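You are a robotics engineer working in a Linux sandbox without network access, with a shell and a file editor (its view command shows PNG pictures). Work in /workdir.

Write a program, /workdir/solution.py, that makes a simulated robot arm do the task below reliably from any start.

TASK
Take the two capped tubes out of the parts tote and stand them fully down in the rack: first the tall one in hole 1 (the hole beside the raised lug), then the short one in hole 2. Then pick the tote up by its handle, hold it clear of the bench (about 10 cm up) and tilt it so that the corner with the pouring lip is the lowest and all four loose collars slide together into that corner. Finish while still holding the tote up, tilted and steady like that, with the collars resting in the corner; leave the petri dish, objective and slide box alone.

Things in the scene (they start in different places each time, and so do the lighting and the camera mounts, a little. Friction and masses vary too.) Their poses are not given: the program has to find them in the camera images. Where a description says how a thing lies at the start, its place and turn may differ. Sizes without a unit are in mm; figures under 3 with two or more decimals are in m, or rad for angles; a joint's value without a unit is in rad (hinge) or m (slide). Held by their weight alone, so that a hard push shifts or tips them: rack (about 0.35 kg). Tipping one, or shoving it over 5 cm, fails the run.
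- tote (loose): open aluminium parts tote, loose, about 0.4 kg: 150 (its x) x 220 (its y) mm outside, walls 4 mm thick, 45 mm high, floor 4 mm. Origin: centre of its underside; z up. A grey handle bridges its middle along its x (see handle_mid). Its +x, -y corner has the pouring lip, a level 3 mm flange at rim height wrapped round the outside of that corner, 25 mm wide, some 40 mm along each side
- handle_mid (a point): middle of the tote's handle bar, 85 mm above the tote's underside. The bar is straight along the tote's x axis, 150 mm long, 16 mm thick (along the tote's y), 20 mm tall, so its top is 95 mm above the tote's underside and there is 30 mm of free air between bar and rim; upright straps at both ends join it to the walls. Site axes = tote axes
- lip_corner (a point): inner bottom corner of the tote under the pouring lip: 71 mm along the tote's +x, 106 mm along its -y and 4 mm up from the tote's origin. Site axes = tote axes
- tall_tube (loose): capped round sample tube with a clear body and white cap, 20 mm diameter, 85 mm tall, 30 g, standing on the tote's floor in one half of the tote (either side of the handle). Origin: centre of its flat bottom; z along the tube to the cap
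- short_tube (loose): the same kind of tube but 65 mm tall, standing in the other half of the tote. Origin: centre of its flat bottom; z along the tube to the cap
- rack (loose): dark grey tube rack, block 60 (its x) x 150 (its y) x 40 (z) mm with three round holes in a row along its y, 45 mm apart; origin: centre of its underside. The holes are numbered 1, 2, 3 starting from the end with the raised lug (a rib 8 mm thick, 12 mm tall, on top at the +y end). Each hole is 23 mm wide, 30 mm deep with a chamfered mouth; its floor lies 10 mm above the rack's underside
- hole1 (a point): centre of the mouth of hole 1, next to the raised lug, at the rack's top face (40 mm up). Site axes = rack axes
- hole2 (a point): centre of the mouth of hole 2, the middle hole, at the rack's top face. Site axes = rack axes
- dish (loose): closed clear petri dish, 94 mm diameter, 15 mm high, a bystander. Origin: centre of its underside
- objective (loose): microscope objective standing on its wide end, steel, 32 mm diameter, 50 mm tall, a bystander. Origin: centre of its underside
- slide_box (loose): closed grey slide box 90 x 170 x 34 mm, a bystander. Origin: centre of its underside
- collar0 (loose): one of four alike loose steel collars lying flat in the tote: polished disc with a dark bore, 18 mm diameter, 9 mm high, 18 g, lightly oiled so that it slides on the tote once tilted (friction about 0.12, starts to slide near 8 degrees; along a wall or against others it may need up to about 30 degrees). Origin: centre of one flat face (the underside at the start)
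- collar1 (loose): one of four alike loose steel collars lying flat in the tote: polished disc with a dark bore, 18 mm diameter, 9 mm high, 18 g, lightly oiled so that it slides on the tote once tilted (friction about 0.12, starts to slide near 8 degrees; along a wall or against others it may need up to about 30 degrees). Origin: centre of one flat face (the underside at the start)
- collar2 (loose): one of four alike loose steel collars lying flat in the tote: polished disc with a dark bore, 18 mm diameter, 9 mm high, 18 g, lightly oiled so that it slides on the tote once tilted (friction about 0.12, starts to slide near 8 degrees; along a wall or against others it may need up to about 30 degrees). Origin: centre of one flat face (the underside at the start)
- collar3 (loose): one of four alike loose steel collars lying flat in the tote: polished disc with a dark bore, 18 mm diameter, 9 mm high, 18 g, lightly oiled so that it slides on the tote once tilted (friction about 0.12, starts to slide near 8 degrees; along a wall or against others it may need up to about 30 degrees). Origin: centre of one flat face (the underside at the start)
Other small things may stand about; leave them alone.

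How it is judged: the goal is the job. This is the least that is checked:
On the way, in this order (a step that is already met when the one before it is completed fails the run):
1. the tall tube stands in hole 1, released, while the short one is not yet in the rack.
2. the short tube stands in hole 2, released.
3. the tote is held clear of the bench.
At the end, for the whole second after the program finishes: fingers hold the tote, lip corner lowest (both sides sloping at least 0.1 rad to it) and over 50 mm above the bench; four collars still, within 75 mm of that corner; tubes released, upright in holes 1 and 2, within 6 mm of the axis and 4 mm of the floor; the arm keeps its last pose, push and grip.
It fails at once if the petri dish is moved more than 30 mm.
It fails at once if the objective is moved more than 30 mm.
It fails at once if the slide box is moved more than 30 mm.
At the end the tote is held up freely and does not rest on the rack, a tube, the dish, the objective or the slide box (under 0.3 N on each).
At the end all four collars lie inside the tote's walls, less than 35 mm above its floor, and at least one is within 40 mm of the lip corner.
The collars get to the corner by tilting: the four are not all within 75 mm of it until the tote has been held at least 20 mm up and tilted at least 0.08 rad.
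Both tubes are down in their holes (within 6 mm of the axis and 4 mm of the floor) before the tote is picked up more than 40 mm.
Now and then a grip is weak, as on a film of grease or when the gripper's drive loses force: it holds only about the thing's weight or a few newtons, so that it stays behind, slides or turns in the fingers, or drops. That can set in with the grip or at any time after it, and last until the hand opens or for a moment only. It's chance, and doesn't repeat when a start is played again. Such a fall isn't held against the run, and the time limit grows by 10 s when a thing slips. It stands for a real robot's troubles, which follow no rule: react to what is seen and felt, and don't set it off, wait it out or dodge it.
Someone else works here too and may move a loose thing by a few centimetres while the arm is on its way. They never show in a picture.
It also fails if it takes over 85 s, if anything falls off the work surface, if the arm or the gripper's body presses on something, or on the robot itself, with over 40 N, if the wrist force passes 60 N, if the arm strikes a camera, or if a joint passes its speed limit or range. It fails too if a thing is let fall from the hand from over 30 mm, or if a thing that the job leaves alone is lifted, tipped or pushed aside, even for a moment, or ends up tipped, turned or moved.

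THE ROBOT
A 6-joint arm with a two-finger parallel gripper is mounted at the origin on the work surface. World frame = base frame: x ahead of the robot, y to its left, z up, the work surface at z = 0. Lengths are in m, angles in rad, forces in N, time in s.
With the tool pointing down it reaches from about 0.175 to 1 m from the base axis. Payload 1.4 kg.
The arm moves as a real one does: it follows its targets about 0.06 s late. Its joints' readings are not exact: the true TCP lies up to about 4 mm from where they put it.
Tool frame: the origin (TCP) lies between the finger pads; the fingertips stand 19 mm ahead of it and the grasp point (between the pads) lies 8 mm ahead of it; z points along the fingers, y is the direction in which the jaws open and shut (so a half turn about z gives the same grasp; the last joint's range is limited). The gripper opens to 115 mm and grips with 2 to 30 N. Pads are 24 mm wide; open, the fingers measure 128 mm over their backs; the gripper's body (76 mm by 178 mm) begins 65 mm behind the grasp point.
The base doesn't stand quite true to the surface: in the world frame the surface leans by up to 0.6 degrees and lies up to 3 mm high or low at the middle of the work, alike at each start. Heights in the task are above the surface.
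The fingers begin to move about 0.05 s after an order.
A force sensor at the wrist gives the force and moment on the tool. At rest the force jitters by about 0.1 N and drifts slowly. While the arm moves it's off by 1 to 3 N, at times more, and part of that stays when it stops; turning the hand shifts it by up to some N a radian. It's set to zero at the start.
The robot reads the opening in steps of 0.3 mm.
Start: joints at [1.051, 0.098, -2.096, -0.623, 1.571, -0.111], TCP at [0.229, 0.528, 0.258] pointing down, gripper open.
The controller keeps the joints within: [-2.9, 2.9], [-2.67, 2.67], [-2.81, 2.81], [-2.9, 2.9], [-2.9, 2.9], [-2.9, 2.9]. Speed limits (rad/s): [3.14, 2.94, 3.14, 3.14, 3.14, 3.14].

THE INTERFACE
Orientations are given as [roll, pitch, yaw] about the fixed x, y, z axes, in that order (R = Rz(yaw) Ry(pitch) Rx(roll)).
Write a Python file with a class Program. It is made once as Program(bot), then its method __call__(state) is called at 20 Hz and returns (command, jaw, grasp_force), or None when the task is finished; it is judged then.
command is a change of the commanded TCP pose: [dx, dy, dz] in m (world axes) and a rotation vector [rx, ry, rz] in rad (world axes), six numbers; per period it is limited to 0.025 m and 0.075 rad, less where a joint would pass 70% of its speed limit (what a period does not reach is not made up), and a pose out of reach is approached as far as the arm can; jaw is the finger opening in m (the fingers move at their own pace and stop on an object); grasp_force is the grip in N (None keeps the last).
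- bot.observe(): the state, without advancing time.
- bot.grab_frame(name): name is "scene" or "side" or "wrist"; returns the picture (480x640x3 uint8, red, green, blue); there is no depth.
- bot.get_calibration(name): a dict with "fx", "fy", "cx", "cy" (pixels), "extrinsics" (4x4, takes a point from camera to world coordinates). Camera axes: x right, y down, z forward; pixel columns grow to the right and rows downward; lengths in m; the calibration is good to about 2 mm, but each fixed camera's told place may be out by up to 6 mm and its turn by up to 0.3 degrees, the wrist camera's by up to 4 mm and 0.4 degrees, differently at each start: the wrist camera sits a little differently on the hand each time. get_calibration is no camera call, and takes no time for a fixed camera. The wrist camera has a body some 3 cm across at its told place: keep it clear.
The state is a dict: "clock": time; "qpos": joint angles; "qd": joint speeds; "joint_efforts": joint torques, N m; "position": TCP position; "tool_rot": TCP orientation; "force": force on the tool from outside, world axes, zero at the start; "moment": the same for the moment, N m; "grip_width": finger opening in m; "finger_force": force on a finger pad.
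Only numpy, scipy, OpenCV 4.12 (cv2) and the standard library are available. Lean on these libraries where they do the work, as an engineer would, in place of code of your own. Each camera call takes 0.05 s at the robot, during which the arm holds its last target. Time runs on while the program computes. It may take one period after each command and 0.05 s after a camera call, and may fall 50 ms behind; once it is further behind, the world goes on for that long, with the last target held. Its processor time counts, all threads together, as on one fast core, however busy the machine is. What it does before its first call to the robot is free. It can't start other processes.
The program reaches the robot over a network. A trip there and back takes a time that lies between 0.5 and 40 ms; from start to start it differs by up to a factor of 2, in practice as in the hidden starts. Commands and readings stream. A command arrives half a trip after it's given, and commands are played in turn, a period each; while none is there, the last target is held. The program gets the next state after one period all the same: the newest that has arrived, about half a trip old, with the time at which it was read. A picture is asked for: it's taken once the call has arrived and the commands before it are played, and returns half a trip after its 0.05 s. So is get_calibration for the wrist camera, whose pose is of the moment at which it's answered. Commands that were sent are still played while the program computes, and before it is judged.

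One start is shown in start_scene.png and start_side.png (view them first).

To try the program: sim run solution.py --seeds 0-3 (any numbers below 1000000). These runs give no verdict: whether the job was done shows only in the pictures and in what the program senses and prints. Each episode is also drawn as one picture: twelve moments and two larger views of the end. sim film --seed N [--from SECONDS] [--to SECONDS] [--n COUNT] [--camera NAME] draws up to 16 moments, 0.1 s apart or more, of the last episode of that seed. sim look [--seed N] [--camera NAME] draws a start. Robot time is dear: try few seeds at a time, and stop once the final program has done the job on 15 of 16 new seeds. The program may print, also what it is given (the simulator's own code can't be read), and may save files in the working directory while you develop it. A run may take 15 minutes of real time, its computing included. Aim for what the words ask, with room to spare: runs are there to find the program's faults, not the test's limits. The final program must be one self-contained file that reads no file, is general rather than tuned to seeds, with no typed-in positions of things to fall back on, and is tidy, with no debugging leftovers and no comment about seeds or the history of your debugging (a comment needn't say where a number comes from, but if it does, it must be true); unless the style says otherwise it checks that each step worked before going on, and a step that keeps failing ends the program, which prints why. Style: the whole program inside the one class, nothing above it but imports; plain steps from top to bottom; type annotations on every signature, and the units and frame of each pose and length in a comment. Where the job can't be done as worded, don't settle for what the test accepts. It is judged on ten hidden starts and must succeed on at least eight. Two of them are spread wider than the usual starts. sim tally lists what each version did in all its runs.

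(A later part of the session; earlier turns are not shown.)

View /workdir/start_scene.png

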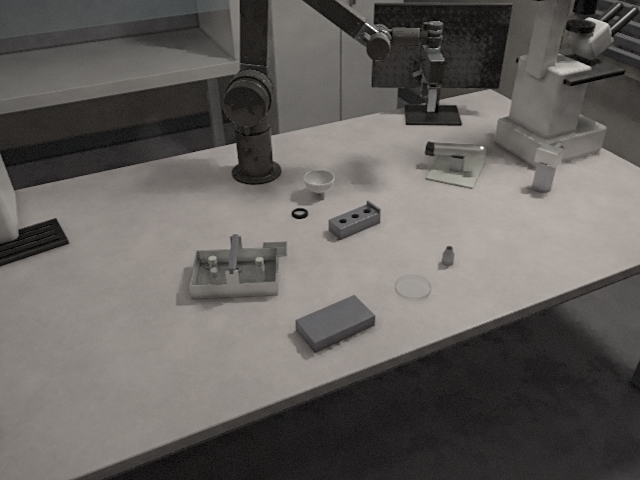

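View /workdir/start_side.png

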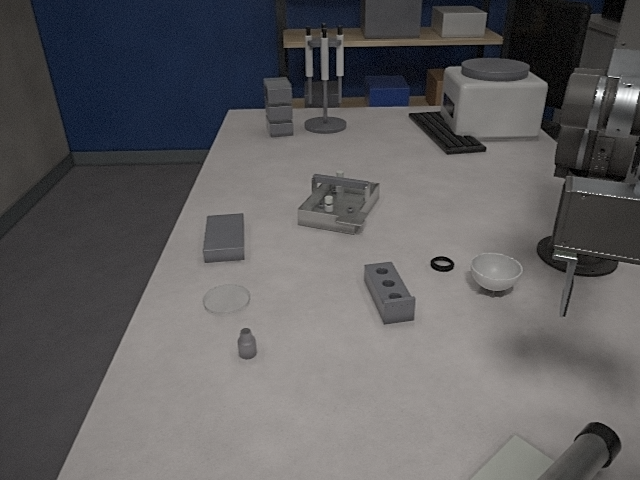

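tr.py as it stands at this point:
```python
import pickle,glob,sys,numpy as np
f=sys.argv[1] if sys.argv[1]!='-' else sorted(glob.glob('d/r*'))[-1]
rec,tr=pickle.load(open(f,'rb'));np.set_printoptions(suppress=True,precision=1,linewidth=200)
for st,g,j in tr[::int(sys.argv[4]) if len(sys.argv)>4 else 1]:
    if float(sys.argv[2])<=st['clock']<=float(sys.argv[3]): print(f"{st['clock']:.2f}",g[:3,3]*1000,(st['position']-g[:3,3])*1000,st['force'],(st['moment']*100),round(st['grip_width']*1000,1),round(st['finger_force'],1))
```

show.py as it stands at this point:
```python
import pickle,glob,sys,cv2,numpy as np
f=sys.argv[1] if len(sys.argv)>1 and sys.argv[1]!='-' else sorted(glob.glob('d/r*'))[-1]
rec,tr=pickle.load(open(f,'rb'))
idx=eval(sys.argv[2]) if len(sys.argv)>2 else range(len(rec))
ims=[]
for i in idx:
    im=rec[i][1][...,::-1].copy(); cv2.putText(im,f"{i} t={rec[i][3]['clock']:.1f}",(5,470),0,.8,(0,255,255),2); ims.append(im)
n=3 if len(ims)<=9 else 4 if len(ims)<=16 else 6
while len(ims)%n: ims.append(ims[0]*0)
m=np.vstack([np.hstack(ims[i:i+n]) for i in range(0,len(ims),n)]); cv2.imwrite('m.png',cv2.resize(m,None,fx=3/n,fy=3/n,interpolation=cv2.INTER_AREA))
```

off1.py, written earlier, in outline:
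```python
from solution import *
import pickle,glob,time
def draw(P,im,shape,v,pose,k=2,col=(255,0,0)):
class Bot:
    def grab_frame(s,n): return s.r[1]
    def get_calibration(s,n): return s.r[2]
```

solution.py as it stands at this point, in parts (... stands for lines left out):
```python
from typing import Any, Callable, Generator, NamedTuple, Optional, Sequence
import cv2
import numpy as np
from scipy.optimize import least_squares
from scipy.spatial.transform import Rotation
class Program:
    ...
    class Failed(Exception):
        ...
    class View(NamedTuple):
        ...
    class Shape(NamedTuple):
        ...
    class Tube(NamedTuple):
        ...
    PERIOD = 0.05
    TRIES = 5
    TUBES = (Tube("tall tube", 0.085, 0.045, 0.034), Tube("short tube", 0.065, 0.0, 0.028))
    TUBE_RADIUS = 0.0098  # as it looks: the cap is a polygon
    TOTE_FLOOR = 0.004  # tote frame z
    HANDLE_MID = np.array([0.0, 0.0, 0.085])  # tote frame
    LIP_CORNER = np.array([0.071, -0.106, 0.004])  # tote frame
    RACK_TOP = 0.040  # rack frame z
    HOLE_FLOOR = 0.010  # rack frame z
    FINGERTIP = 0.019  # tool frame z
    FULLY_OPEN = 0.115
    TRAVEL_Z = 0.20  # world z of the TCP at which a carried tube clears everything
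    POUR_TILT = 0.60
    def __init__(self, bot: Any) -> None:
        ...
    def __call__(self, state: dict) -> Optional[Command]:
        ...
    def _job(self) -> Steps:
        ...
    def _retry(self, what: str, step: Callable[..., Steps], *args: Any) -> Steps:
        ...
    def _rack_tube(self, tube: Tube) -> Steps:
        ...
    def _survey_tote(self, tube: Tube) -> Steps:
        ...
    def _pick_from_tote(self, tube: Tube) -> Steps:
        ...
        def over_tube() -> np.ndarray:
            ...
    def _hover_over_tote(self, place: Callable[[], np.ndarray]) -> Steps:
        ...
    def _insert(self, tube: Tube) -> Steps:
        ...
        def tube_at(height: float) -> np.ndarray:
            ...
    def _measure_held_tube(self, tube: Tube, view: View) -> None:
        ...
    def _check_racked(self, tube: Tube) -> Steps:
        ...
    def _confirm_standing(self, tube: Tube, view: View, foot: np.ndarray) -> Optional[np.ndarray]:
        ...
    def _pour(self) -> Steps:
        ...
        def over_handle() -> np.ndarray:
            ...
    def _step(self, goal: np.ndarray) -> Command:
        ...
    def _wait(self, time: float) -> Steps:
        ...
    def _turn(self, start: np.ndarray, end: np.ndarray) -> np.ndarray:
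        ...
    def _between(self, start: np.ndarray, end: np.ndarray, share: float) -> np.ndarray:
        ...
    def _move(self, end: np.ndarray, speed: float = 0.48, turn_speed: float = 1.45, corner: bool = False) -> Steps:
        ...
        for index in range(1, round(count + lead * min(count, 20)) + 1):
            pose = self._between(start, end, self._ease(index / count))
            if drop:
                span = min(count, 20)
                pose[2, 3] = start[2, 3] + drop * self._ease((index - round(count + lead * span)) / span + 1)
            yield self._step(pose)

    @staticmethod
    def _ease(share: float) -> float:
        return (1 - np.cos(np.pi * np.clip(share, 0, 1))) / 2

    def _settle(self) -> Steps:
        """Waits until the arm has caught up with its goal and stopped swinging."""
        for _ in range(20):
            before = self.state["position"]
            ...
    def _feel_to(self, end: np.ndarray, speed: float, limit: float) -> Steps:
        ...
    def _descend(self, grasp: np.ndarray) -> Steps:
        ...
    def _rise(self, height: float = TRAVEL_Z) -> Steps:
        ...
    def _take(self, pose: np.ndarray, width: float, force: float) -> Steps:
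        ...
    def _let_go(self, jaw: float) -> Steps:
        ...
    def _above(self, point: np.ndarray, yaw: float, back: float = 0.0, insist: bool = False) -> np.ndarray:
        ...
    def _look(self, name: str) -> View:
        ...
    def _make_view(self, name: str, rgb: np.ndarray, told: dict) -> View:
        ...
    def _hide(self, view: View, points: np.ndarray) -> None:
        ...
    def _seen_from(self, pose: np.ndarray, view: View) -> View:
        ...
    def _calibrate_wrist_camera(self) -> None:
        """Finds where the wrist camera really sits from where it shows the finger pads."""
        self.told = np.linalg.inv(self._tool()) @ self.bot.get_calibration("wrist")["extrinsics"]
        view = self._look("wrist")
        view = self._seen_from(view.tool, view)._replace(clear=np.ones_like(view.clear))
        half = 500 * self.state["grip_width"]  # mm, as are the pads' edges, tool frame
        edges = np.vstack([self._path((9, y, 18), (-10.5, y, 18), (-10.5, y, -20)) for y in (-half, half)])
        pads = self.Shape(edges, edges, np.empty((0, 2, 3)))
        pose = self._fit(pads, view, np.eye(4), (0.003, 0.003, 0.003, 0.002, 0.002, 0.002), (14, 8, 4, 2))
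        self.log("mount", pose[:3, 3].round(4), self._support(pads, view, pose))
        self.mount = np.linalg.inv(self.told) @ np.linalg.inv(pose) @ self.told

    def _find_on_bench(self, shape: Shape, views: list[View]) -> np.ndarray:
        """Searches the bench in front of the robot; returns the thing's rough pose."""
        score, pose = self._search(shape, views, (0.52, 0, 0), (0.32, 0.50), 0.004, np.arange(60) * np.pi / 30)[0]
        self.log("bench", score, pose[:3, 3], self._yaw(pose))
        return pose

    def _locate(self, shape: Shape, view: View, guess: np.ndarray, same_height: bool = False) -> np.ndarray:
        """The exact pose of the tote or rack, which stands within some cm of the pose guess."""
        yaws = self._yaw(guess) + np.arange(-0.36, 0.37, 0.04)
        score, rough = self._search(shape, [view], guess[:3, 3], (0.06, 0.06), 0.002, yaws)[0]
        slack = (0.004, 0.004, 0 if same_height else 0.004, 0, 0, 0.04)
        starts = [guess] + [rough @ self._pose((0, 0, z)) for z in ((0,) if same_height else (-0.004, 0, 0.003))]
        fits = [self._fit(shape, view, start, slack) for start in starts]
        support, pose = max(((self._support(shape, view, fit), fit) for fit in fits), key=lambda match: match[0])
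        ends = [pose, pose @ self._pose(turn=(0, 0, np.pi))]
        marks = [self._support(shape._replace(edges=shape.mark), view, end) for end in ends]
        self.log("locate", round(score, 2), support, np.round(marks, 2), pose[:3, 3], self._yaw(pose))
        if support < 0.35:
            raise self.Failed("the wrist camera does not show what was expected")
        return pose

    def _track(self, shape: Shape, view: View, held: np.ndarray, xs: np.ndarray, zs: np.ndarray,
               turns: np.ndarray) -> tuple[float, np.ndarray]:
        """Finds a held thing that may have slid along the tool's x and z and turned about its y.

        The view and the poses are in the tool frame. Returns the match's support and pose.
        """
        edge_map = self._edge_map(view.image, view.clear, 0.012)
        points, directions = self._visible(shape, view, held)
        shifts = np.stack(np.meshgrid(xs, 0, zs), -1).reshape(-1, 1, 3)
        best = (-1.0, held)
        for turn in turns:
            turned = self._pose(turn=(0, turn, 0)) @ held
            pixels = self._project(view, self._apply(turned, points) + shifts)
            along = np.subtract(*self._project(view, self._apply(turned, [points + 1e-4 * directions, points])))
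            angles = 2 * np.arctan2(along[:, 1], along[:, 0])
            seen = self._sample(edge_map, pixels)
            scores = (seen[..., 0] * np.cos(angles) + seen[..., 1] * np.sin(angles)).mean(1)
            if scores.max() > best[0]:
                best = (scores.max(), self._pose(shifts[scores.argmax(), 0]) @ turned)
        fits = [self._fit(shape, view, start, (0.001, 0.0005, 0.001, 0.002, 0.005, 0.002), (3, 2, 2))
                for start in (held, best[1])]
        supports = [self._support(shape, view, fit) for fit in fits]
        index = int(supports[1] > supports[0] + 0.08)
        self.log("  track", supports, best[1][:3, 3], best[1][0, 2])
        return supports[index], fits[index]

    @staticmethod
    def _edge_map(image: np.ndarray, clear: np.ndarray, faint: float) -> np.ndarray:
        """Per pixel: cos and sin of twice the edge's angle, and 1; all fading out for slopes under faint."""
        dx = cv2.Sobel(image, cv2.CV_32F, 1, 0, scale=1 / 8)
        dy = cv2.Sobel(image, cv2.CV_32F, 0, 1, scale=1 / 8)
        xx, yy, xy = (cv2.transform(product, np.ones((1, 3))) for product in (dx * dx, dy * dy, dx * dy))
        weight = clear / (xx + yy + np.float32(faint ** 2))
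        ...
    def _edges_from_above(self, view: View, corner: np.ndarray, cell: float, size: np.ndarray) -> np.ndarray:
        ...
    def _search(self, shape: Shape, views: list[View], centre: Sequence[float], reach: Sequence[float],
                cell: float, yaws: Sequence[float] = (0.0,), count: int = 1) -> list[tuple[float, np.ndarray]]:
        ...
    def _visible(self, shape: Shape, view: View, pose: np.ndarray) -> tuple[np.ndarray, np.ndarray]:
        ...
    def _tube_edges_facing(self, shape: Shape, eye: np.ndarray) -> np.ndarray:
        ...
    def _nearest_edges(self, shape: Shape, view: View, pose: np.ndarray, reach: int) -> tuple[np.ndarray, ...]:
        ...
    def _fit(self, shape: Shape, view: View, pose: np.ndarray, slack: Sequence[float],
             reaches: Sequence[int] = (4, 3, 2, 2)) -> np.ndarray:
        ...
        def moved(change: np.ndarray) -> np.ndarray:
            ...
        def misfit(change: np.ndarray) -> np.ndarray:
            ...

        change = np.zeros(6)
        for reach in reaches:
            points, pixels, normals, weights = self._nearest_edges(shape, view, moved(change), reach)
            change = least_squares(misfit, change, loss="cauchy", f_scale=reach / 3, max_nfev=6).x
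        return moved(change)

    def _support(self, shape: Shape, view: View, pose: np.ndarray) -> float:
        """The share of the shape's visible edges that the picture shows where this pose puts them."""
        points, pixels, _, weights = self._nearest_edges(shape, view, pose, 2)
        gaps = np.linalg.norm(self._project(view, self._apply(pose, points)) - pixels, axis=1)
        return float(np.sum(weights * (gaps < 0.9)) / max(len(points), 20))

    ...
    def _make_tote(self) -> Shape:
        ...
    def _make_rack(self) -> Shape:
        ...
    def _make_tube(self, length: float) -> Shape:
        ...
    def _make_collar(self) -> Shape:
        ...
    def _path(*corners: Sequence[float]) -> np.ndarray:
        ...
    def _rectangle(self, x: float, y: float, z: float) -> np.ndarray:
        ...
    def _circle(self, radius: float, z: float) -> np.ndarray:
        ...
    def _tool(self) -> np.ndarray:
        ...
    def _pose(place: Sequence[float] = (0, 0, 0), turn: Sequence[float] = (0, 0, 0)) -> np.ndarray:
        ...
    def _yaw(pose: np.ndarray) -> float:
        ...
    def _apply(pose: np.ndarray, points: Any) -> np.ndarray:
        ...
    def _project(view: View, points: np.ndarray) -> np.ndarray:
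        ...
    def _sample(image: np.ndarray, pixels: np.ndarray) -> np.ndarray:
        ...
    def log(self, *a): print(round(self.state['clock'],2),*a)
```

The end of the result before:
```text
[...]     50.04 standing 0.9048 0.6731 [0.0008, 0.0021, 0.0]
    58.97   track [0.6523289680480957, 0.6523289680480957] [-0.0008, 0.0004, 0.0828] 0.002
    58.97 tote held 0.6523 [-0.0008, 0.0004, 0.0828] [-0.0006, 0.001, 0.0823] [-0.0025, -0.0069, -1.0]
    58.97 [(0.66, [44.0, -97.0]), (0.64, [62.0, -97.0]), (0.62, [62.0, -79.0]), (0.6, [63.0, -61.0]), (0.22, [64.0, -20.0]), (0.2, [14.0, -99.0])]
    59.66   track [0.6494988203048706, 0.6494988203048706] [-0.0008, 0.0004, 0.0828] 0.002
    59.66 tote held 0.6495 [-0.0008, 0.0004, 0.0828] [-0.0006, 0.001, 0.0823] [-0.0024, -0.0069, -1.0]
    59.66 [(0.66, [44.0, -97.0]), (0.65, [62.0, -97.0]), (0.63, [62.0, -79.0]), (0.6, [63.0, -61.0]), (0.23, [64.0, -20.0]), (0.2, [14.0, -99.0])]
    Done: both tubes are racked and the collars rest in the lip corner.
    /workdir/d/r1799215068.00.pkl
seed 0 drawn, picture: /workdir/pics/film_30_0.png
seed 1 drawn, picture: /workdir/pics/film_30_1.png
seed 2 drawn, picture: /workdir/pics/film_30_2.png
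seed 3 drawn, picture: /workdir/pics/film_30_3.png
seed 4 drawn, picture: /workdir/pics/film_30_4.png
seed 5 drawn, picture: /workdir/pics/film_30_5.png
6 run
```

```bash
cd /workdir; grep -e locate -e bench -e mount -e '^seed' -e insert o.txt | head -62; python3 tr.py d/r1799215068.00.pkl 11.6 13; python3 show.py d/r1799215014.55.pkl "[7,8,9,10,11,12]"; cp m.png m2.png;  python3 show.py d/r1799215012.94.pkl "[7,8,9,10,12,13]"
```

View /workdir/m2.png

View /workdir/m.png

```text
seed 0: ran (54.95 s, 6.51 s of it while the program computed)
    0.12 mount [-0.0012, 0.0014, -0.0008] 0.9903
    0.27 bench 0.3778 [0.492, -0.148, 0.0] -1.4661
    0.27 bench 0.3174 [0.492, 0.34, 0.0] 0.4189
    4.76 locate 0.61 0.4092 [0.67, 0.04] [0.4952, -0.1603, 0.0013] -1.4629
    6.16 locate 0.61 0.3968 [0.55, 0.04] [0.4945, -0.1598, 0.0024] -1.4643
    7.55 locate 0.58 0.3539 [0.48, 0.06] [0.4949, -0.1597, 0.0041] -1.4657
    10.22 locate 0.36 0.699 [0.4, 0.0] [0.4948, -0.1584, 0.0037] -1.4433
    16.65 locate 0.58 0.6865 [0.84, 0.14] [0.5064, 0.3296, 0.0014] 0.3942
    18.14 locate 0.4 0.7114 [0.0, 0.12] [0.5061, 0.3294, 0.0014] 0.3951
    21.17 insert True -0.0013 [0.4966, -1.647, 1.2941]
    22.43 locate 0.46 0.5868 [0.47, 0.15] [0.506, 0.3291, 0.0014] 0.3939
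    25.25 locate 0.31 0.6473 [0.0, 0.04] [0.4948, -0.1575, 0.003] -1.441
    31.2 locate 0.44 0.7028 [0.91, 0.13] [0.5067, 0.3295, 0.001] 0.3923
    32.81 locate 0.31 0.6847 [0.17, 0.07] [0.5059, 0.3305, 0.001] 0.3923
    34.02 insert True 0.0326 [0.3344, -1.504, 1.0681]
    35.87 locate 0.48 0.7369 [0.9, 0.15] [0.5066, 0.3297, 0.001] 0.3941
    37.47 locate 0.29 0.7412 [0.24, 0.09] [0.506, 0.3303, 0.001] 0.3919
    38.67 insert True 0.0325 [0.5316, -1.2636, 0.23]
    40.53 locate 0.48 0.7381 [0.95, 0.11] [0.5066, 0.3298, 0.0007] 0.3931
    42.12 locate 0.29 0.6939 [0.17, 0.12] [0.506, 0.3303, 0.0007] 0.3921
    43.34 insert True 0.0319 [0.0663, -1.3464, 0.3036]
    45.2 locate 0.48 0.6806 [0.95, 0.14] [0.5071, 0.33, 0.0011] 0.3935
    46.81 locate 0.29 0.6676 [0.1, 0.22] [0.5066, 0.3305, 0.0011] 0.3904
    48.02 insert True 0.0319 [0.4838, -1.251, 0.5998]
    49.88 locate 0.48 0.7024 [0.95, 0.14] [0.5076, 0.3305, 0.0009] 0.3929
    51.49 locate 0.29 0.6821 [0.18, 0.11] [0.507, 0.3311, 0.0009] 0.3901
    52.73 insert True 0.0328 [0.5022, -1.1059, 0.6331]
seed 1: ran (55.81 s, 5.84 s of it while the program computed)
    0.13 mount [-0.0006, -0.0023, -0.0004] 0.9946
    0.3 bench 0.3967 [0.412, -0.272, 0.0] -1.0472
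    0.3 bench 0.5374 [0.384, 0.28, 0.0] 0.0
    5.2 locate 0.57 0.6423 [0.28, 0.03] [0.4121, -0.2732, 0.003] -1.0756
    6.61 locate 0.62 0.6903 [0.25, 0.03] [0.412, -0.273, 0.0034] -1.0746
    7.99 locate 0.61 0.6488 [0.59, 0.04] [0.412, -0.2732, 0.0031] -1.0745
    10.68 locate 0.28 0.6417 [0.76, 0.0] [0.4118, -0.2735, 0.0035] -1.0759
    19.99 locate 0.6 0.6375 [0.83, 0.12] [0.3807, 0.283, -0.0058] 0.0092
    22.62 locate 0.19 0.7721 [0.82, 0.0] [0.3806, 0.2814, -0.0058] 0.0138
    23.62 locate 0.2 0.7918 [0.75, 0.0] [0.3803, 0.2815, -0.0058] 0.0084
    25.73 insert True 0.0084 [0.5345, -0.2648, -0.3585]
    27.05 locate 0.46 0.6127 [0.92, 0.0] [0.3801, 0.2816, -0.0058] 0.0087
    30.04 locate 0.27 0.7376 [0.0, 0.03] [0.4123, -0.2734, 0.0029] -1.0756
    36.02 locate 0.56 0.6114 [0.9, 0.36] [0.3811, 0.2828, -0.0076] 0.0098
    38.53 locate 0.26 0.5797 [0.91, 0.03] [0.3802, 0.2825, -0.0076] 0.0121
    40.76 insert True 0.0078 [0.3727, 0.461, 0.5434]
    42.12 locate 0.45 0.634 [0.91, 0.11] [0.3803, 0.2822, -0.0076] 0.0102
    46.07 locate 0.53 0.625 [0.36, 0.02] [0.4117, -0.2731, 0.0029] -1.0761
seed 2: ran (46.03 s, 5.66 s of it while the program computed)
    0.12 mount [-0.002, 0.001, 0.0008] 0.9952
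    0.28 bench 0.4257 [0.516, -0.08, 0.0] -0.2094
    0.28 bench 0.4925 [0.596, 0.18, 0.0] 0.0
    4.35 locate 0.58 0.6442 [0.45, 0.03] [0.5184, -0.0904, 0.0028] -0.2178
    5.8 locate 0.58 0.6664 [0.4, 0.04] [0.5185, -0.0908, 0.0029] -0.2171
    7.21 locate 0.58 0.7178 [0.37, 0.03] [0.5182, -0.0911, 0.0022] -0.2176
    9.88 locate 0.25 0.7148 [0.0, 0.04] [0.5188, -0.0906, 0.0031] -0.2173
    14.68 locate 0.53 0.7116 [0.9, 0.02] [0.6104, 0.1659, 0.003] -0.0214
    16.28 locate 0.22 0.6853 [0.44, 0.0] [0.6102, 0.1666, 0.003] -0.0207
    19.14 insert True 0.0006 [-0.1153, -0.1264, 2.2557]
    20.4 locate 0.47 0.7068 [0.82, 0.0] [0.6098, 0.1668, 0.003] -0.0221
    22.44 locate 0.35 0.5479 [0.37, 0.03] [0.5187, -0.0901, 0.0031] -0.2205
    27.96 locate 0.58 0.7279 [0.9, 0.09] [0.6105, 0.1656, 0.0025] -0.0211
    30.46 locate 0.38 0.7367 [0.9, 0.0] [0.61, 0.1666, 0.0025] -0.0209
11.64 [537.9  24.1  76.9] [0.4 0.6 5.1] [ 0.7 -0.5  0.5] [-4.  -3.3 -2.8] 45.1 0.0
11.69 [537.9  24.1  76.9] [0.3 0.6 2.6] [ 0.5 -0.6  0.5] [-4.7 -4.8 -2.5] 45.1 0.0
11.74 [537.9  24.1  76.9] [0.  0.6 0.2] [ 0.5 -0.7 -0.7] [-5.5 -3.9 -2.7] 45.1 0.0
11.79 [537.9  24.1  76.9] [-0.4  0.7 -1. ] [ 0.1 -0.6 -0.5] [-5.8 -2.2 -1.9] 45.1 0.0
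11.84 [537.9  24.1  76.9] [-0.3  0.6 -0.9] [ 0.6 -0.6  0.1] [-5.3 -3.6 -2.8] 45.1 0.0
11.89 [537.9  24.1  76.9] [-0.2  0.7 -0.4] [ 0.6 -0.8  0.2] [-5.5 -4.8 -3. ] 45.1 0.0
11.94 [537.9  24.1  76.9] [0.1 0.7 0.1] [ 0.6 -0.5 -0. ] [-5.8 -3.9 -2.5] 44.4 0.0
11.99 [537.9  24.1  76.9] [0.2 0.6 0.5] [ 0.6 -0.5  0.1] [-4.8 -4.3 -3. ] 39.6 0.0
12.04 [537.9  24.1  76.9] [0.3 0.6 0.8] [ 0.5 -0.4  0. ] [-5.8 -4.2 -2.9] 32.6 0.0
12.09 [537.9  24.1  76.9] [0.3 0.6 0.9] [ 0.7 -0.5 -0. ] [-5.3 -4.  -2.6] 25.3 0.0
12.14 [537.9  24.1  76.9] [0.3 0.6 0.9] [ 0.6 -0.3 -0.1] [-3.7 -4.8 -2.1] 19.4 15.0
12.19 [537.9  24.1  76.9] [0.3 0.6 0.9] [ 0.7 -0.5 -0.3] [-5.3 -4.2 -3.1] 19.4 15.0
12.24 [537.9  24.1  76.9] [0.3 0.6 0.9] [ 0.6 -0.6 -0.2] [-6.4 -3.6 -2.6] 19.4 15.0
12.29 [537.9  24.1  77.7] [0.4 0.6 0.1] [ 0.5 -0.5 -0.2] [-5.1 -4.7 -3.6] 19.4 15.0
12.34 [537.9  24.1  80.2] [ 0.4  0.6 -2.4] [ 0.6 -0.6 -0.4] [-6.4 -3.4 -2.2] 19.8 11.2
12.39 [537.9  24.1  84.3] [ 0.4  0.6 -6.4] [ 0.7 -0.7 -0.3] [-6.1 -3.6 -3. ] 19.8 2.0
12.44 [537.9  24.1  89.8] [  0.1   0.6 -11.4] [ 0.6 -0.5 -0.5] [-5.9 -5.3 -3.1] 19.8 0.7
12.49 [537.9  24.1  96.7] [ -0.3   0.6 -16.5] [ 0.5 -0.3 -0.6] [-4.6 -3.7 -2.6] 20.1 0.7
12.54 [537.9  24.1 104.8] [ -0.6   0.7 -20.8] [ 0.6 -0.8 -1.1] [-5.8 -4.4 -2.1] 20.1 0.6
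12.59 [537.9  24.1 113.7] [ -0.7   0.7 -23.8] [ 0.6 -0.5 -0.6] [-4.  -5.8 -2.8] 20.1 0.6
12.64 [537.9  24.1 123.3] [ -0.8   0.7 -25.9] [ 0.8 -1.1 -1. ] [-6.1 -5.8 -3.7] 19.8 0.7
12.69 [537.9  24.1 133.3] [ -0.9   0.7 -27.3] [ 0.4 -0.5 -0.7] [-5.6 -3.5 -3. ] 19.8 0.6
12.74 [537.9  24.1 143.5] [ -0.8   0.7 -27.9] [ 0.9 -0.2 -0.5] [-4.5 -2.7 -2.6] 13.2 0.0
12.79 [537.9  24.1 144.1] [ -0.7   0.7 -18.3] [ 0.9 -0.8  0.2] [-5.4 -4.1 -3.9] 4.5 0.0
12.84 [537.9  24.1 146. ] [-0.4  0.7 -9.5] [ 0.6 -0.2 -0.3] [-5.9 -3.1 -2.4] 1.7 0.0
12.89 [537.9  24.1 148.9] [ 0.7  0.6 -2.2] [ 0.4 -0.9  1. ] [-5.3 -2.  -3.7] 0.7 0.0
12.94 [537.9  24.1 152.9] [2.7 0.4 0. ] [ 1.1 -0.8  1.8] [-6.1 -6.9 -3.5] 0.3 0.0
12.99 [537.9  24.1 157.6] [ 2.5  0.5 -4. ] [ 0.5 -0.5  0.6] [-6.1 -5.3 -2.7] 0.3 0.0
```

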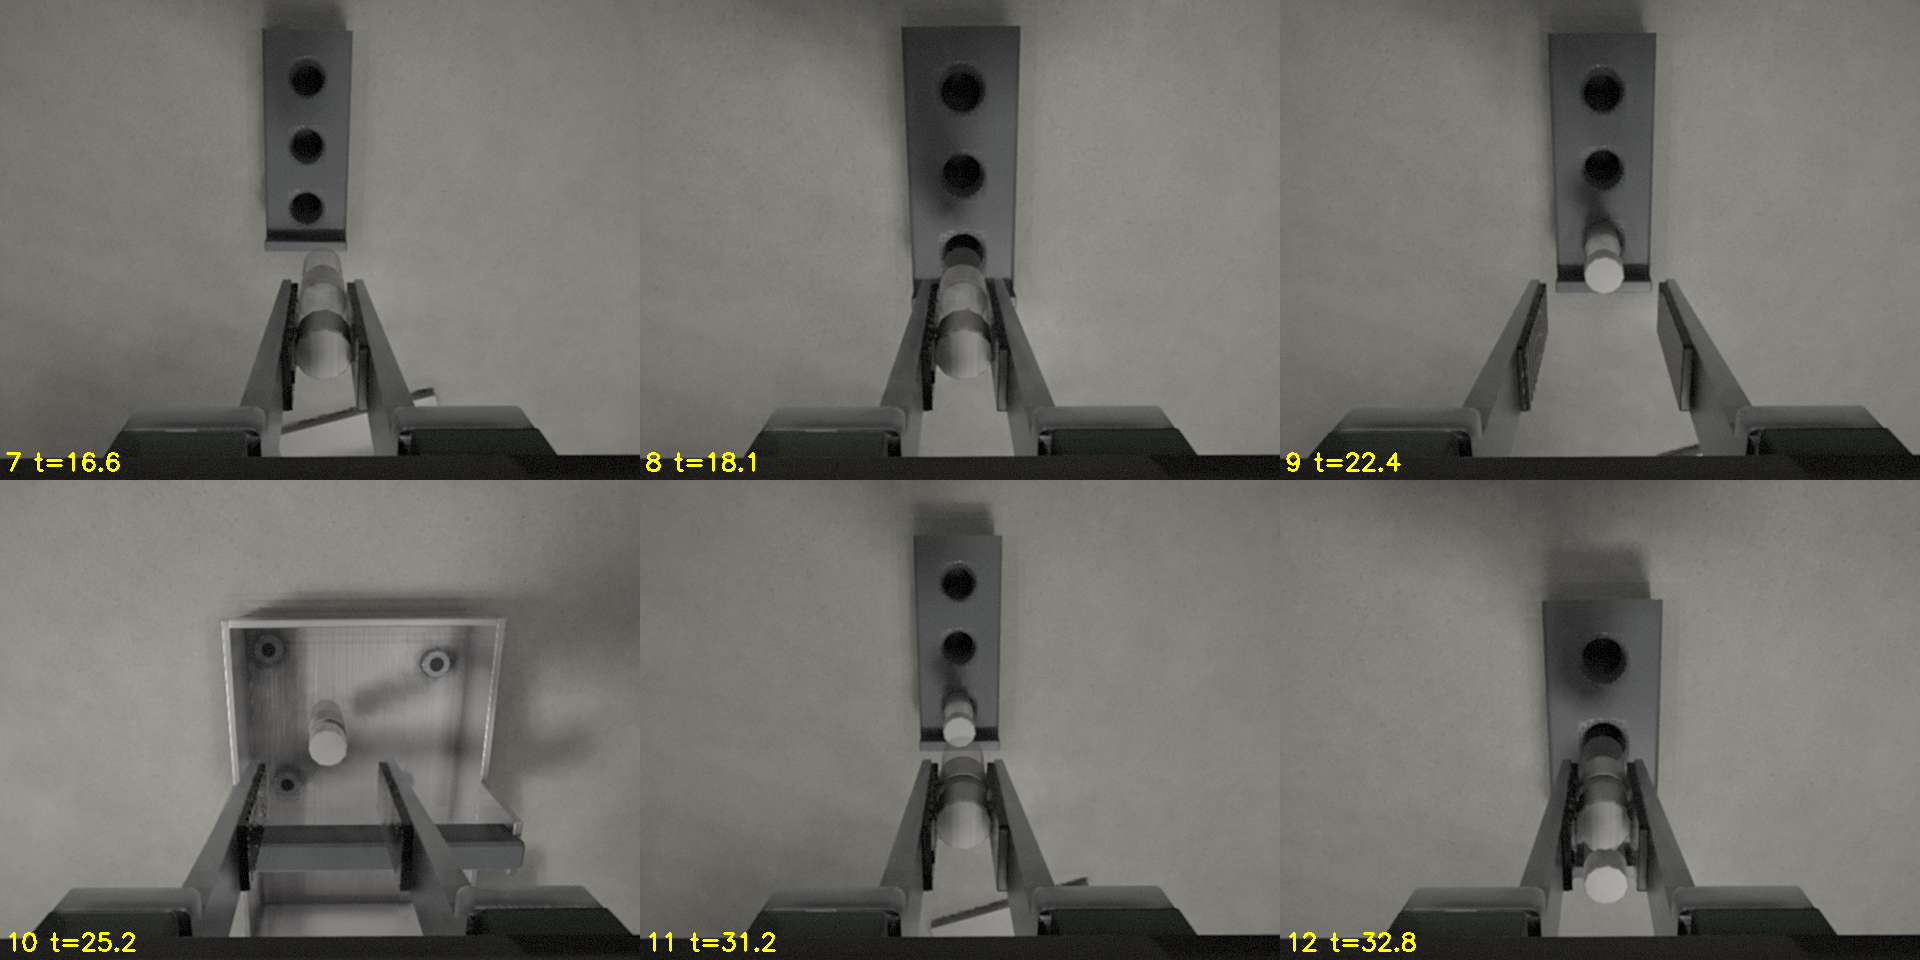

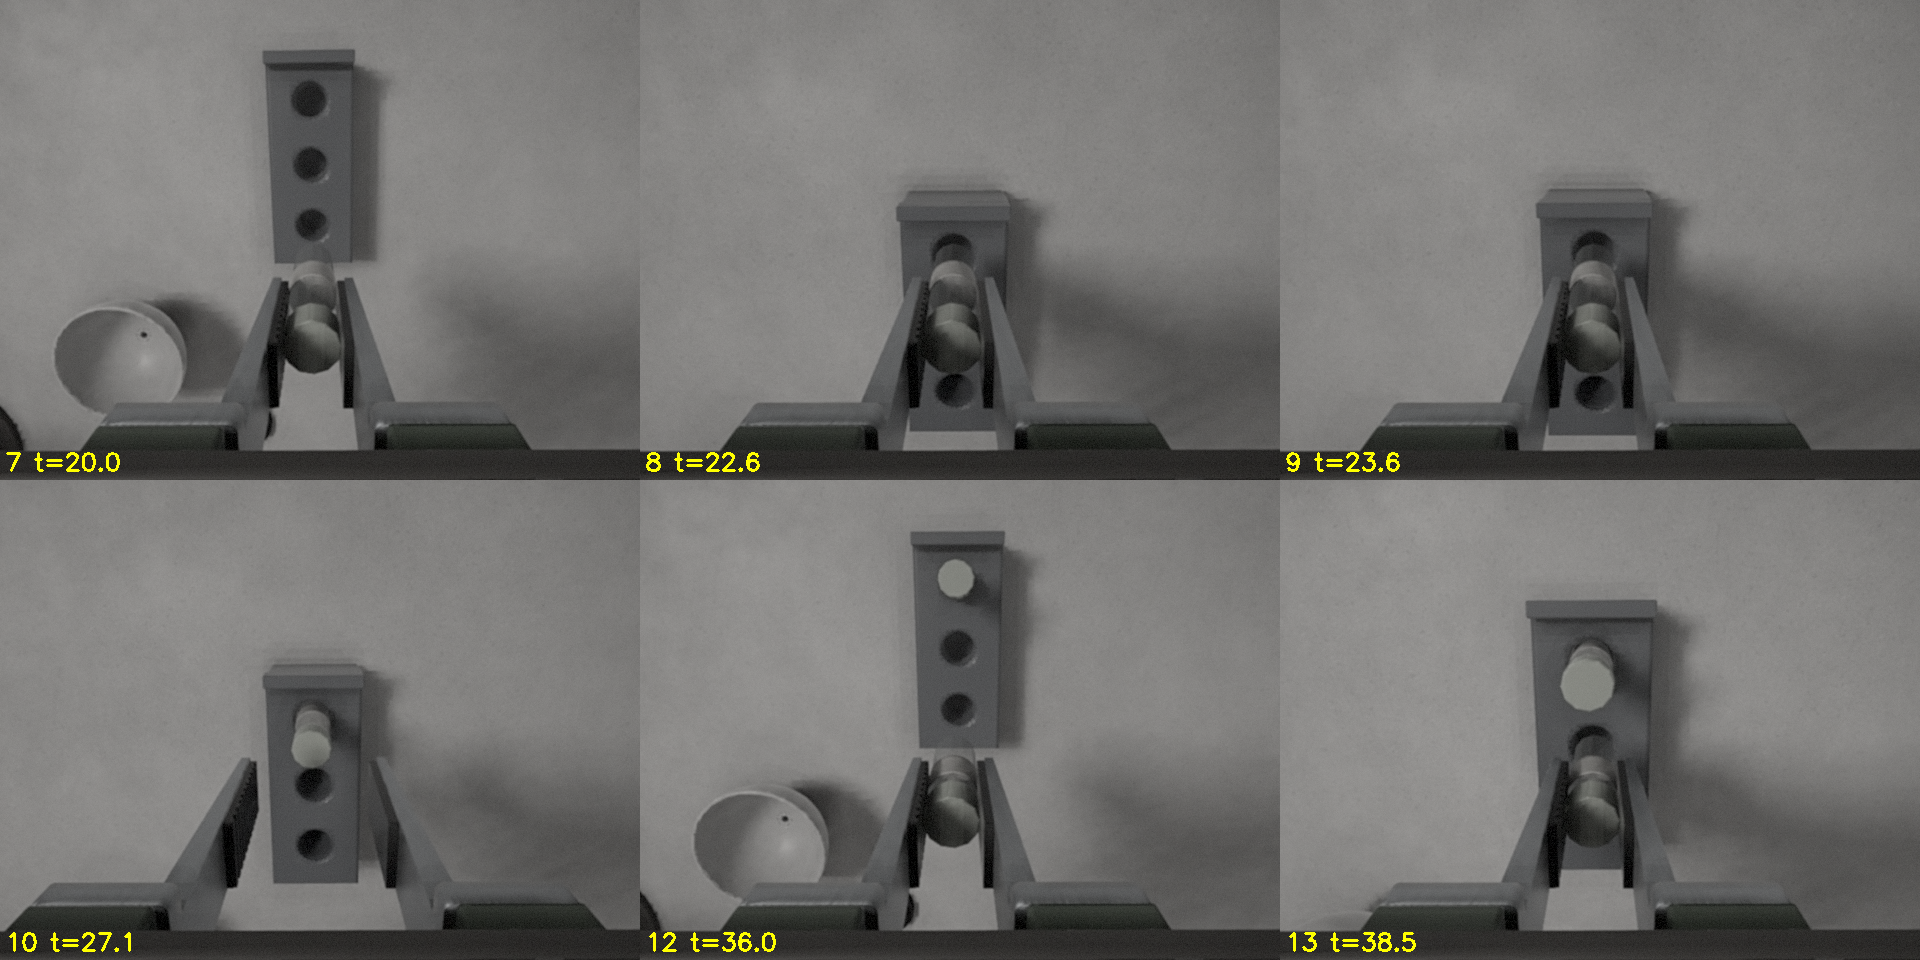

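```bash
cd /workdir; python3 tr.py d/r1799215014.55.pkl 33.0 34.1; python3 - <<'E'
s=open('solution.py').read()
def cut(a,b,new):
    global s
    i=s.index(a);j=s.index(b,i); s=s[:i]+new+s[j:]
cut("    def _fit(","    def _support(",'''    def _fit(self, shape: Shape, views: list[View], pose: np.ndarray, slack: Sequence[float],
             reaches: Sequence[int] = (3, 2, 2)) -> np.ndarray:
        """Refines a pose until the shape's edges lie on those in the pictures.

        slack is how far the pose may be out along and about its own x, y and z; 0 fixes it.
        """
        def moved(change: np.ndarray) -> np.ndarray:
            return pose @ self._pose(*np.split(change * slack, 2))

        def misfit(change: np.ndarray) -> np.ndarray:
            trial = moved(change)
            gaps = [((self._project(view, self._apply(trial, points)) - pixels) * normals).sum(1) * weights
                    for view, (points, pixels, normals, weights) in zip(views, found)]
            return np.concatenate(gaps + [0.5 * change])

        change = np.zeros(6)
        for reach in reaches:
            found = [self._nearest_edges(shape, view, moved(change), reach) for view in views]
            change = least_squares(misfit, change, loss="cauchy", f_scale=reach / 3, max_nfev=6).x
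        return moved(change)

''')
cut("    def _locate(","    @staticmethod\n    def _edge_map",'''    def _locate(self, shape: Shape, view: View, guess: np.ndarray, same_height: bool = False) -> np.ndarray:
        """The exact pose of the tote or rack, which stands within some cm of the pose guess."""
        yaws = self._yaw(guess) + np.arange(-0.36, 0.37, 0.045)
        pose = self._search(shape, [view], guess[:3, 3], (0.06, 0.06), 0.002, yaws)[0][1]
        turned = [pose @ self._pose(turn=(0, 0, yaw)) for yaw in np.arange(-0.036, 0.037, 0.012)]
        heights = [0] if same_height else range(-6, 7, 2)
        pose = self._match(shape, view, turned, self._shifts(range(-2, 3), range(-2, 3), heights))[1]
        pose = self._fit(shape, [view], pose, (0.002, 0.002, 0 if same_height else 0.002, 0, 0, 0.02))
        support = self._support(shape, view, pose)
        self.log("locate", support, pose[:3, 3], self._yaw(pose))
        if support < 0.35:
            raise self.Failed("the wrist camera does not show what was expected")
        return pose

    def _match(self, shape: Shape, view: View, poses: list[np.ndarray], shifts: np.ndarray) -> tuple[float, np.ndarray]:
        """Tries every pose with every shift (n x 3, world axes); returns the best score and pose."""
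        edge_map = self._edge_map(view.image, view.clear, 0.010)
        best = (-1.0, poses[0])
        for pose in poses:
            points, directions = self._visible(shape, view, pose)
            if len(points) < 10:
                continue
            along = np.subtract(*self._project(view, self._apply(pose, [points + 1e-4 * directions, points])))
            angles = 2 * np.arctan2(along[:, 1], along[:, 0])
            seen = self._sample(edge_map, self._project(view, self._apply(pose, points) + shifts[:, None]))
            scores = (seen[..., 0] * np.cos(angles) + seen[..., 1] * np.sin(angles)).mean(1)
            if scores.max() > best[0]:
                best = (float(scores.max()), self._pose(shifts[scores.argmax()]) @ pose)
        return best

    @staticmethod
    def _shifts(xs: Sequence[float], ys: Sequence[float], zs: Sequence[float]) -> np.ndarray:
        """All combinations of x, y and z given in mm, as n x 3 in m."""
        return np.stack(np.meshgrid(xs, ys, zs), -1).reshape(-1, 3) / 1000

''')
s=s.replace("self._fit(pads, view,","self._fit(pads, [view],")
open('solution.py','w').write(s)
E
cat > off5.py <<'E'
from off1 import *
Program.log=lambda *a:None
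np.set_printoptions(suppress=True,precision=1,linewidth=200)
def load(f):
    rec,tr=pickle.load(open(f,'rb')); b=Bot(); P=Program(b); b.r=rec[0]; P.state=rec[0][3]; P._calibrate_wrist_camera(); V=[]
    for r in rec: b.r=r; V.append(P._look(r[0]))
    return P,rec,V
if __name__=='__main__':
  for f in sorted(glob.glob('d/r*'))[3:]:
    P,rec,V=load(f); print(f)
    for i in range(3,min(len(rec),15)):
        st=rec[i][3]; v=V[i]; T,K=rec[i][4:6]; p=st['position']
        if np.linalg.norm(p[:2]-K[:2,3])>.09:
            if st['grip_width']>.03:
                t=time.time();q=P._locate(P.tote_shape,v,T); print('  tote',round(P._support(P.tote_shape,v,q),2),q[:3,3]*1e3,round(P._yaw(q),3),round(time.time()-t,2))
        elif st['grip_width']<.03:
            L=.085 if st['clock']<25 else .065; sh=P._make_tube(L); h=P._pose((0,0,.0708 if L>.07 else .0568),(np.pi,0,0)); vh=P._seen_from(v.tool,v)
            sc=[P._match(sh,vh,[h],P._shifts(np.arange(-4,4,.25),np.arange(-1,1.1,.5),[z])) for z in range(-6,10,2)]
            P._hide(v, P._apply(v.tool @ h, 1.15 * sh.edges[:, 0] - (0, 0, 0.075 * L)))
            q=P._locate(P.rack_shape,v,K); j=''
            if p[2]<.16: j=P._fit(P.rack_shape,[V[i-1],v],q,(.002,.002,.004,0,0,.02),(4,3,2,2))[:3,3]*1e3
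            print('  rack',round(p[2],2),round(P._support(P.rack_shape,v,q),2),q[:3,3]*1e3,j,'| held',[round(a,2) for a,_ in sc],sc[3][1][:2,3]*1e3)
E
python3 off5.py; grep -e '^seed.*ran' -e insert -e pkl o.txt | cut -c1-40
```

```text
33.07 [507.2 329.9 114.3] [0.5 0.4 2.4] [ 0.2 -1.6 -0.1] [-7.  -0.9 -2. ] 19.4 15.0
33.12 [507.1 330.1 113. ] [0.6 0.3 3.7] [ 0.2 -1.5 -0. ] [-6.7 -0.5 -1.3] 19.4 15.0
33.17 [507.  330.3 111.3] [0.8 0.2 5.5] [ 0.5 -1.5  0.1] [-5.8 -1.  -1.5] 19.4 15.0
33.22 [506.9 330.6 109.4] [1.2 0.3 7.2] [ 0.6 -1.5  0.3] [-7.3 -0.8 -1. ] 19.4 15.0
33.27 [506.7 330.8 107.4] [1.4 0.3 8. ] [ 0.8 -1.5  0.3] [-6.9 -0.8 -1.9] 19.4 15.0
33.32 [506.6 331.1 105.5] [1.4 0.2 7.9] [ 0.7 -1.5  0.1] [-6.6 -1.8 -1.5] 19.4 15.0
33.37 [506.5 331.3 103.8] [1.3 0.3 7.1] [ 0.4 -1.9  0.2] [-6.4 -1.1 -2.4] 19.4 15.0
33.42 [506.4 331.5 102.5] [1.2 0.3 5.8] [ 0.3 -1.7 -0. ] [-5.9 -1.3 -0.5] 19.4 15.0
33.47 [506.3 331.6 101.7] [0.9 0.3 4.1] [ 0.3 -1.4 -0.1] [-6.4 -1.2 -1.5] 19.4 15.0
33.52 [506.3 331.7 101.4] [0.6 0.4 2.3] [ 0.1 -1.5 -0.3] [-5.2 -0.6 -2.2] 19.4 15.0
33.57 [506.3 331.7 100.2] [0.3 0.4 1.9] [ 0.5 -1.7 -0.3] [-6.8 -0.7 -1.7] 19.4 15.0
33.62 [506.3 331.7  98.9] [0.1 0.5 2.4] [ 0.5 -1.5 -0.5] [-7.  -0.7 -1.7] 19.4 15.0
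33.67 [506.3 331.7  97.7] [0.2 0.6 3.4] [ 0.5 -1.7  0. ] [-6.9 -1.3 -1.7] 19.4 15.0
33.72 [506.3 331.7  96.5] [0.6 0.8 4.4] [ 0.5 -1.5  0. ] [-7.  -1.4 -1.2] 19.4 15.0
33.77 [506.3 331.7  95.2] [0.7 0.9 4.8] [ 0.8 -1.6 -0. ] [-6.2 -1.6 -0.9] 19.4 15.0
33.82 [506.3 331.7  94. ] [0.7 0.9 4.8] [ 0.9 -1.7  0.2] [-6.3 -1.4 -0.9] 19.4 15.0
33.87 [506.3 331.7  97.7] [1.  1.  0.1] [-1.9 -4.1 11.1] [-54.4  52.5  -1. ] 19.8 15.0
33.92 [506.3 331.7  97.7] [ 1.9  1.4 -0.1] [-0.5 -2.6 15.1] [-27.2  21.9  -3.2] 19.8 15.0
33.97 [506.3 331.7  97.7] [2.1 1.6 0.1] [ 2.2 -0.6  6.3] [ 18.2 -42.5  -2.1] 19.4 15.0
34.02 [506.3 331.7  98.5] [ 1.2  1.1 -0.5] [ 0.3 -1.5  1.1] [-2.1 -4.6 -0.8] 19.4 15.0
34.07 [506.3 331.7 100.8] [ 0.6  0.9 -2.6] [ 0.4 -1.6 -0.2] [-5.6 -1.1 -2. ] 19.8 15.0
d/r1799215008.44.pkl
  tote 0.65 [518.4 -90.4   2.8] -0.218 0.3
  tote 0.67 [518.5 -90.8   3. ] -0.217 0.28
  tote 0.72 [518.2 -91.1   2.2] -0.218 0.31
  tote 0.71 [518.8 -90.6   3.1] -0.217 0.27
  rack 0.2 0.7 [610.4 165.9   3. ]  | held [0.43, 0.46, 0.5, 0.57, 0.62, 0.63, 0.6, 0.53] [-0.5  0. ]
  rack 0.13 0.76 [610.2 166.1   0.2] [610.4 166.1   1.3] | held [0.39, 0.44, 0.55, 0.64, 0.69, 0.7, 0.66, 0.6] [-0.5  0. ]
  tote 0.55 [518.7 -90.1   3.1] -0.221 0.29
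  rack 0.2 0.73 [610.5 165.7   2.5]  | held [0.43, 0.45, 0.46, 0.48, 0.52, 0.53, 0.52, 0.48] [-0.2  0. ]
  rack 0.12 0.74 [610.  166.6   1.4] [610.3 166.    1.4] | held [0.4, 0.47, 0.54, 0.61, 0.65, 0.66, 0.63, 0.56] [-0.5  0. ]
  tote 0.63 [517.8 -90.9   2.6] -0.218 0.29
d/r1799215010.13.pkl
  tote 0.58 [ 529.2 -156.     2.9] 2.188 0.3
  tote 0.64 [ 529.3 -156.1    2.8] 2.188 0.3
  tote 0.66 [ 529.2 -156.2    3.1] 2.189 0.3
  tote 0.65 [ 529.7 -158.3    8.8] 2.187 0.25
  rack 0.2 0.7 [466.3 339.5  -0.5]  | held [0.46, 0.51, 0.55, 0.56, 0.55, 0.52, 0.48, 0.45] [1.5 0. ]
seed 0: ran (54.95 s, 6.51 s of it while
    21.17 insert True -0.0013 [0.4966, -
    34.02 insert True 0.0326 [0.3344, -1
    38.67 insert True 0.0325 [0.5316, -1
    43.34 insert True 0.0319 [0.0663, -1
    48.02 insert True 0.0319 [0.4838, -1
    52.73 insert True 0.0328 [0.5022, -1
    /workdir/d/r1799215014.55.pkl
seed 1: ran (55.81 s, 5.84 s of it while
    25.73 insert True 0.0084 [0.5345, -0
    40.76 insert True 0.0078 [0.3727, 0.
    /workdir/d/r1799215012.94.pkl
seed 2: ran (46.03 s, 5.66 s of it while
    19.14 insert True 0.0006 [-0.1153, -
    33.27 insert True 0.0007 [0.0559, -0
    /workdir/d/r1799215008.44.pkl
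seed 3: ran (52.43 s, 5.65 s of it while
    22.93 insert True 0.0025 [0.0492, -0
    38.36 insert True -0.0 [-0.0918, -0.
    /workdir/d/r1799215010.13.pkl
seed 4: ran (83.86 s, 12.06 s of it whil
    20.47 insert True 0.0008 [0.9263, 0.
    70.17 insert True 0.0014 [0.7304, 0.
    /workdir/d/r1799215081.16.pkl
seed 5: ran (61.18 s, 7.27 s of it while
    31.81 insert True 0.0014 [-0.0396, -
    48.67 insert True -0.0003 [0.1606, -
    /workdir/d/r1799215068.00.pkl
Traceback (most recent call last):
  File "/workdir/off5.py", line 20, in <module>
    q=P._locate(P.rack_shape,v,K); j=''
  File "/workdir/solution.py", line 449, in _locate
    raise self.Failed("the wrist camera does not show what was expected")
solution.Program.Failed: the wrist camera does not show what was expected
```

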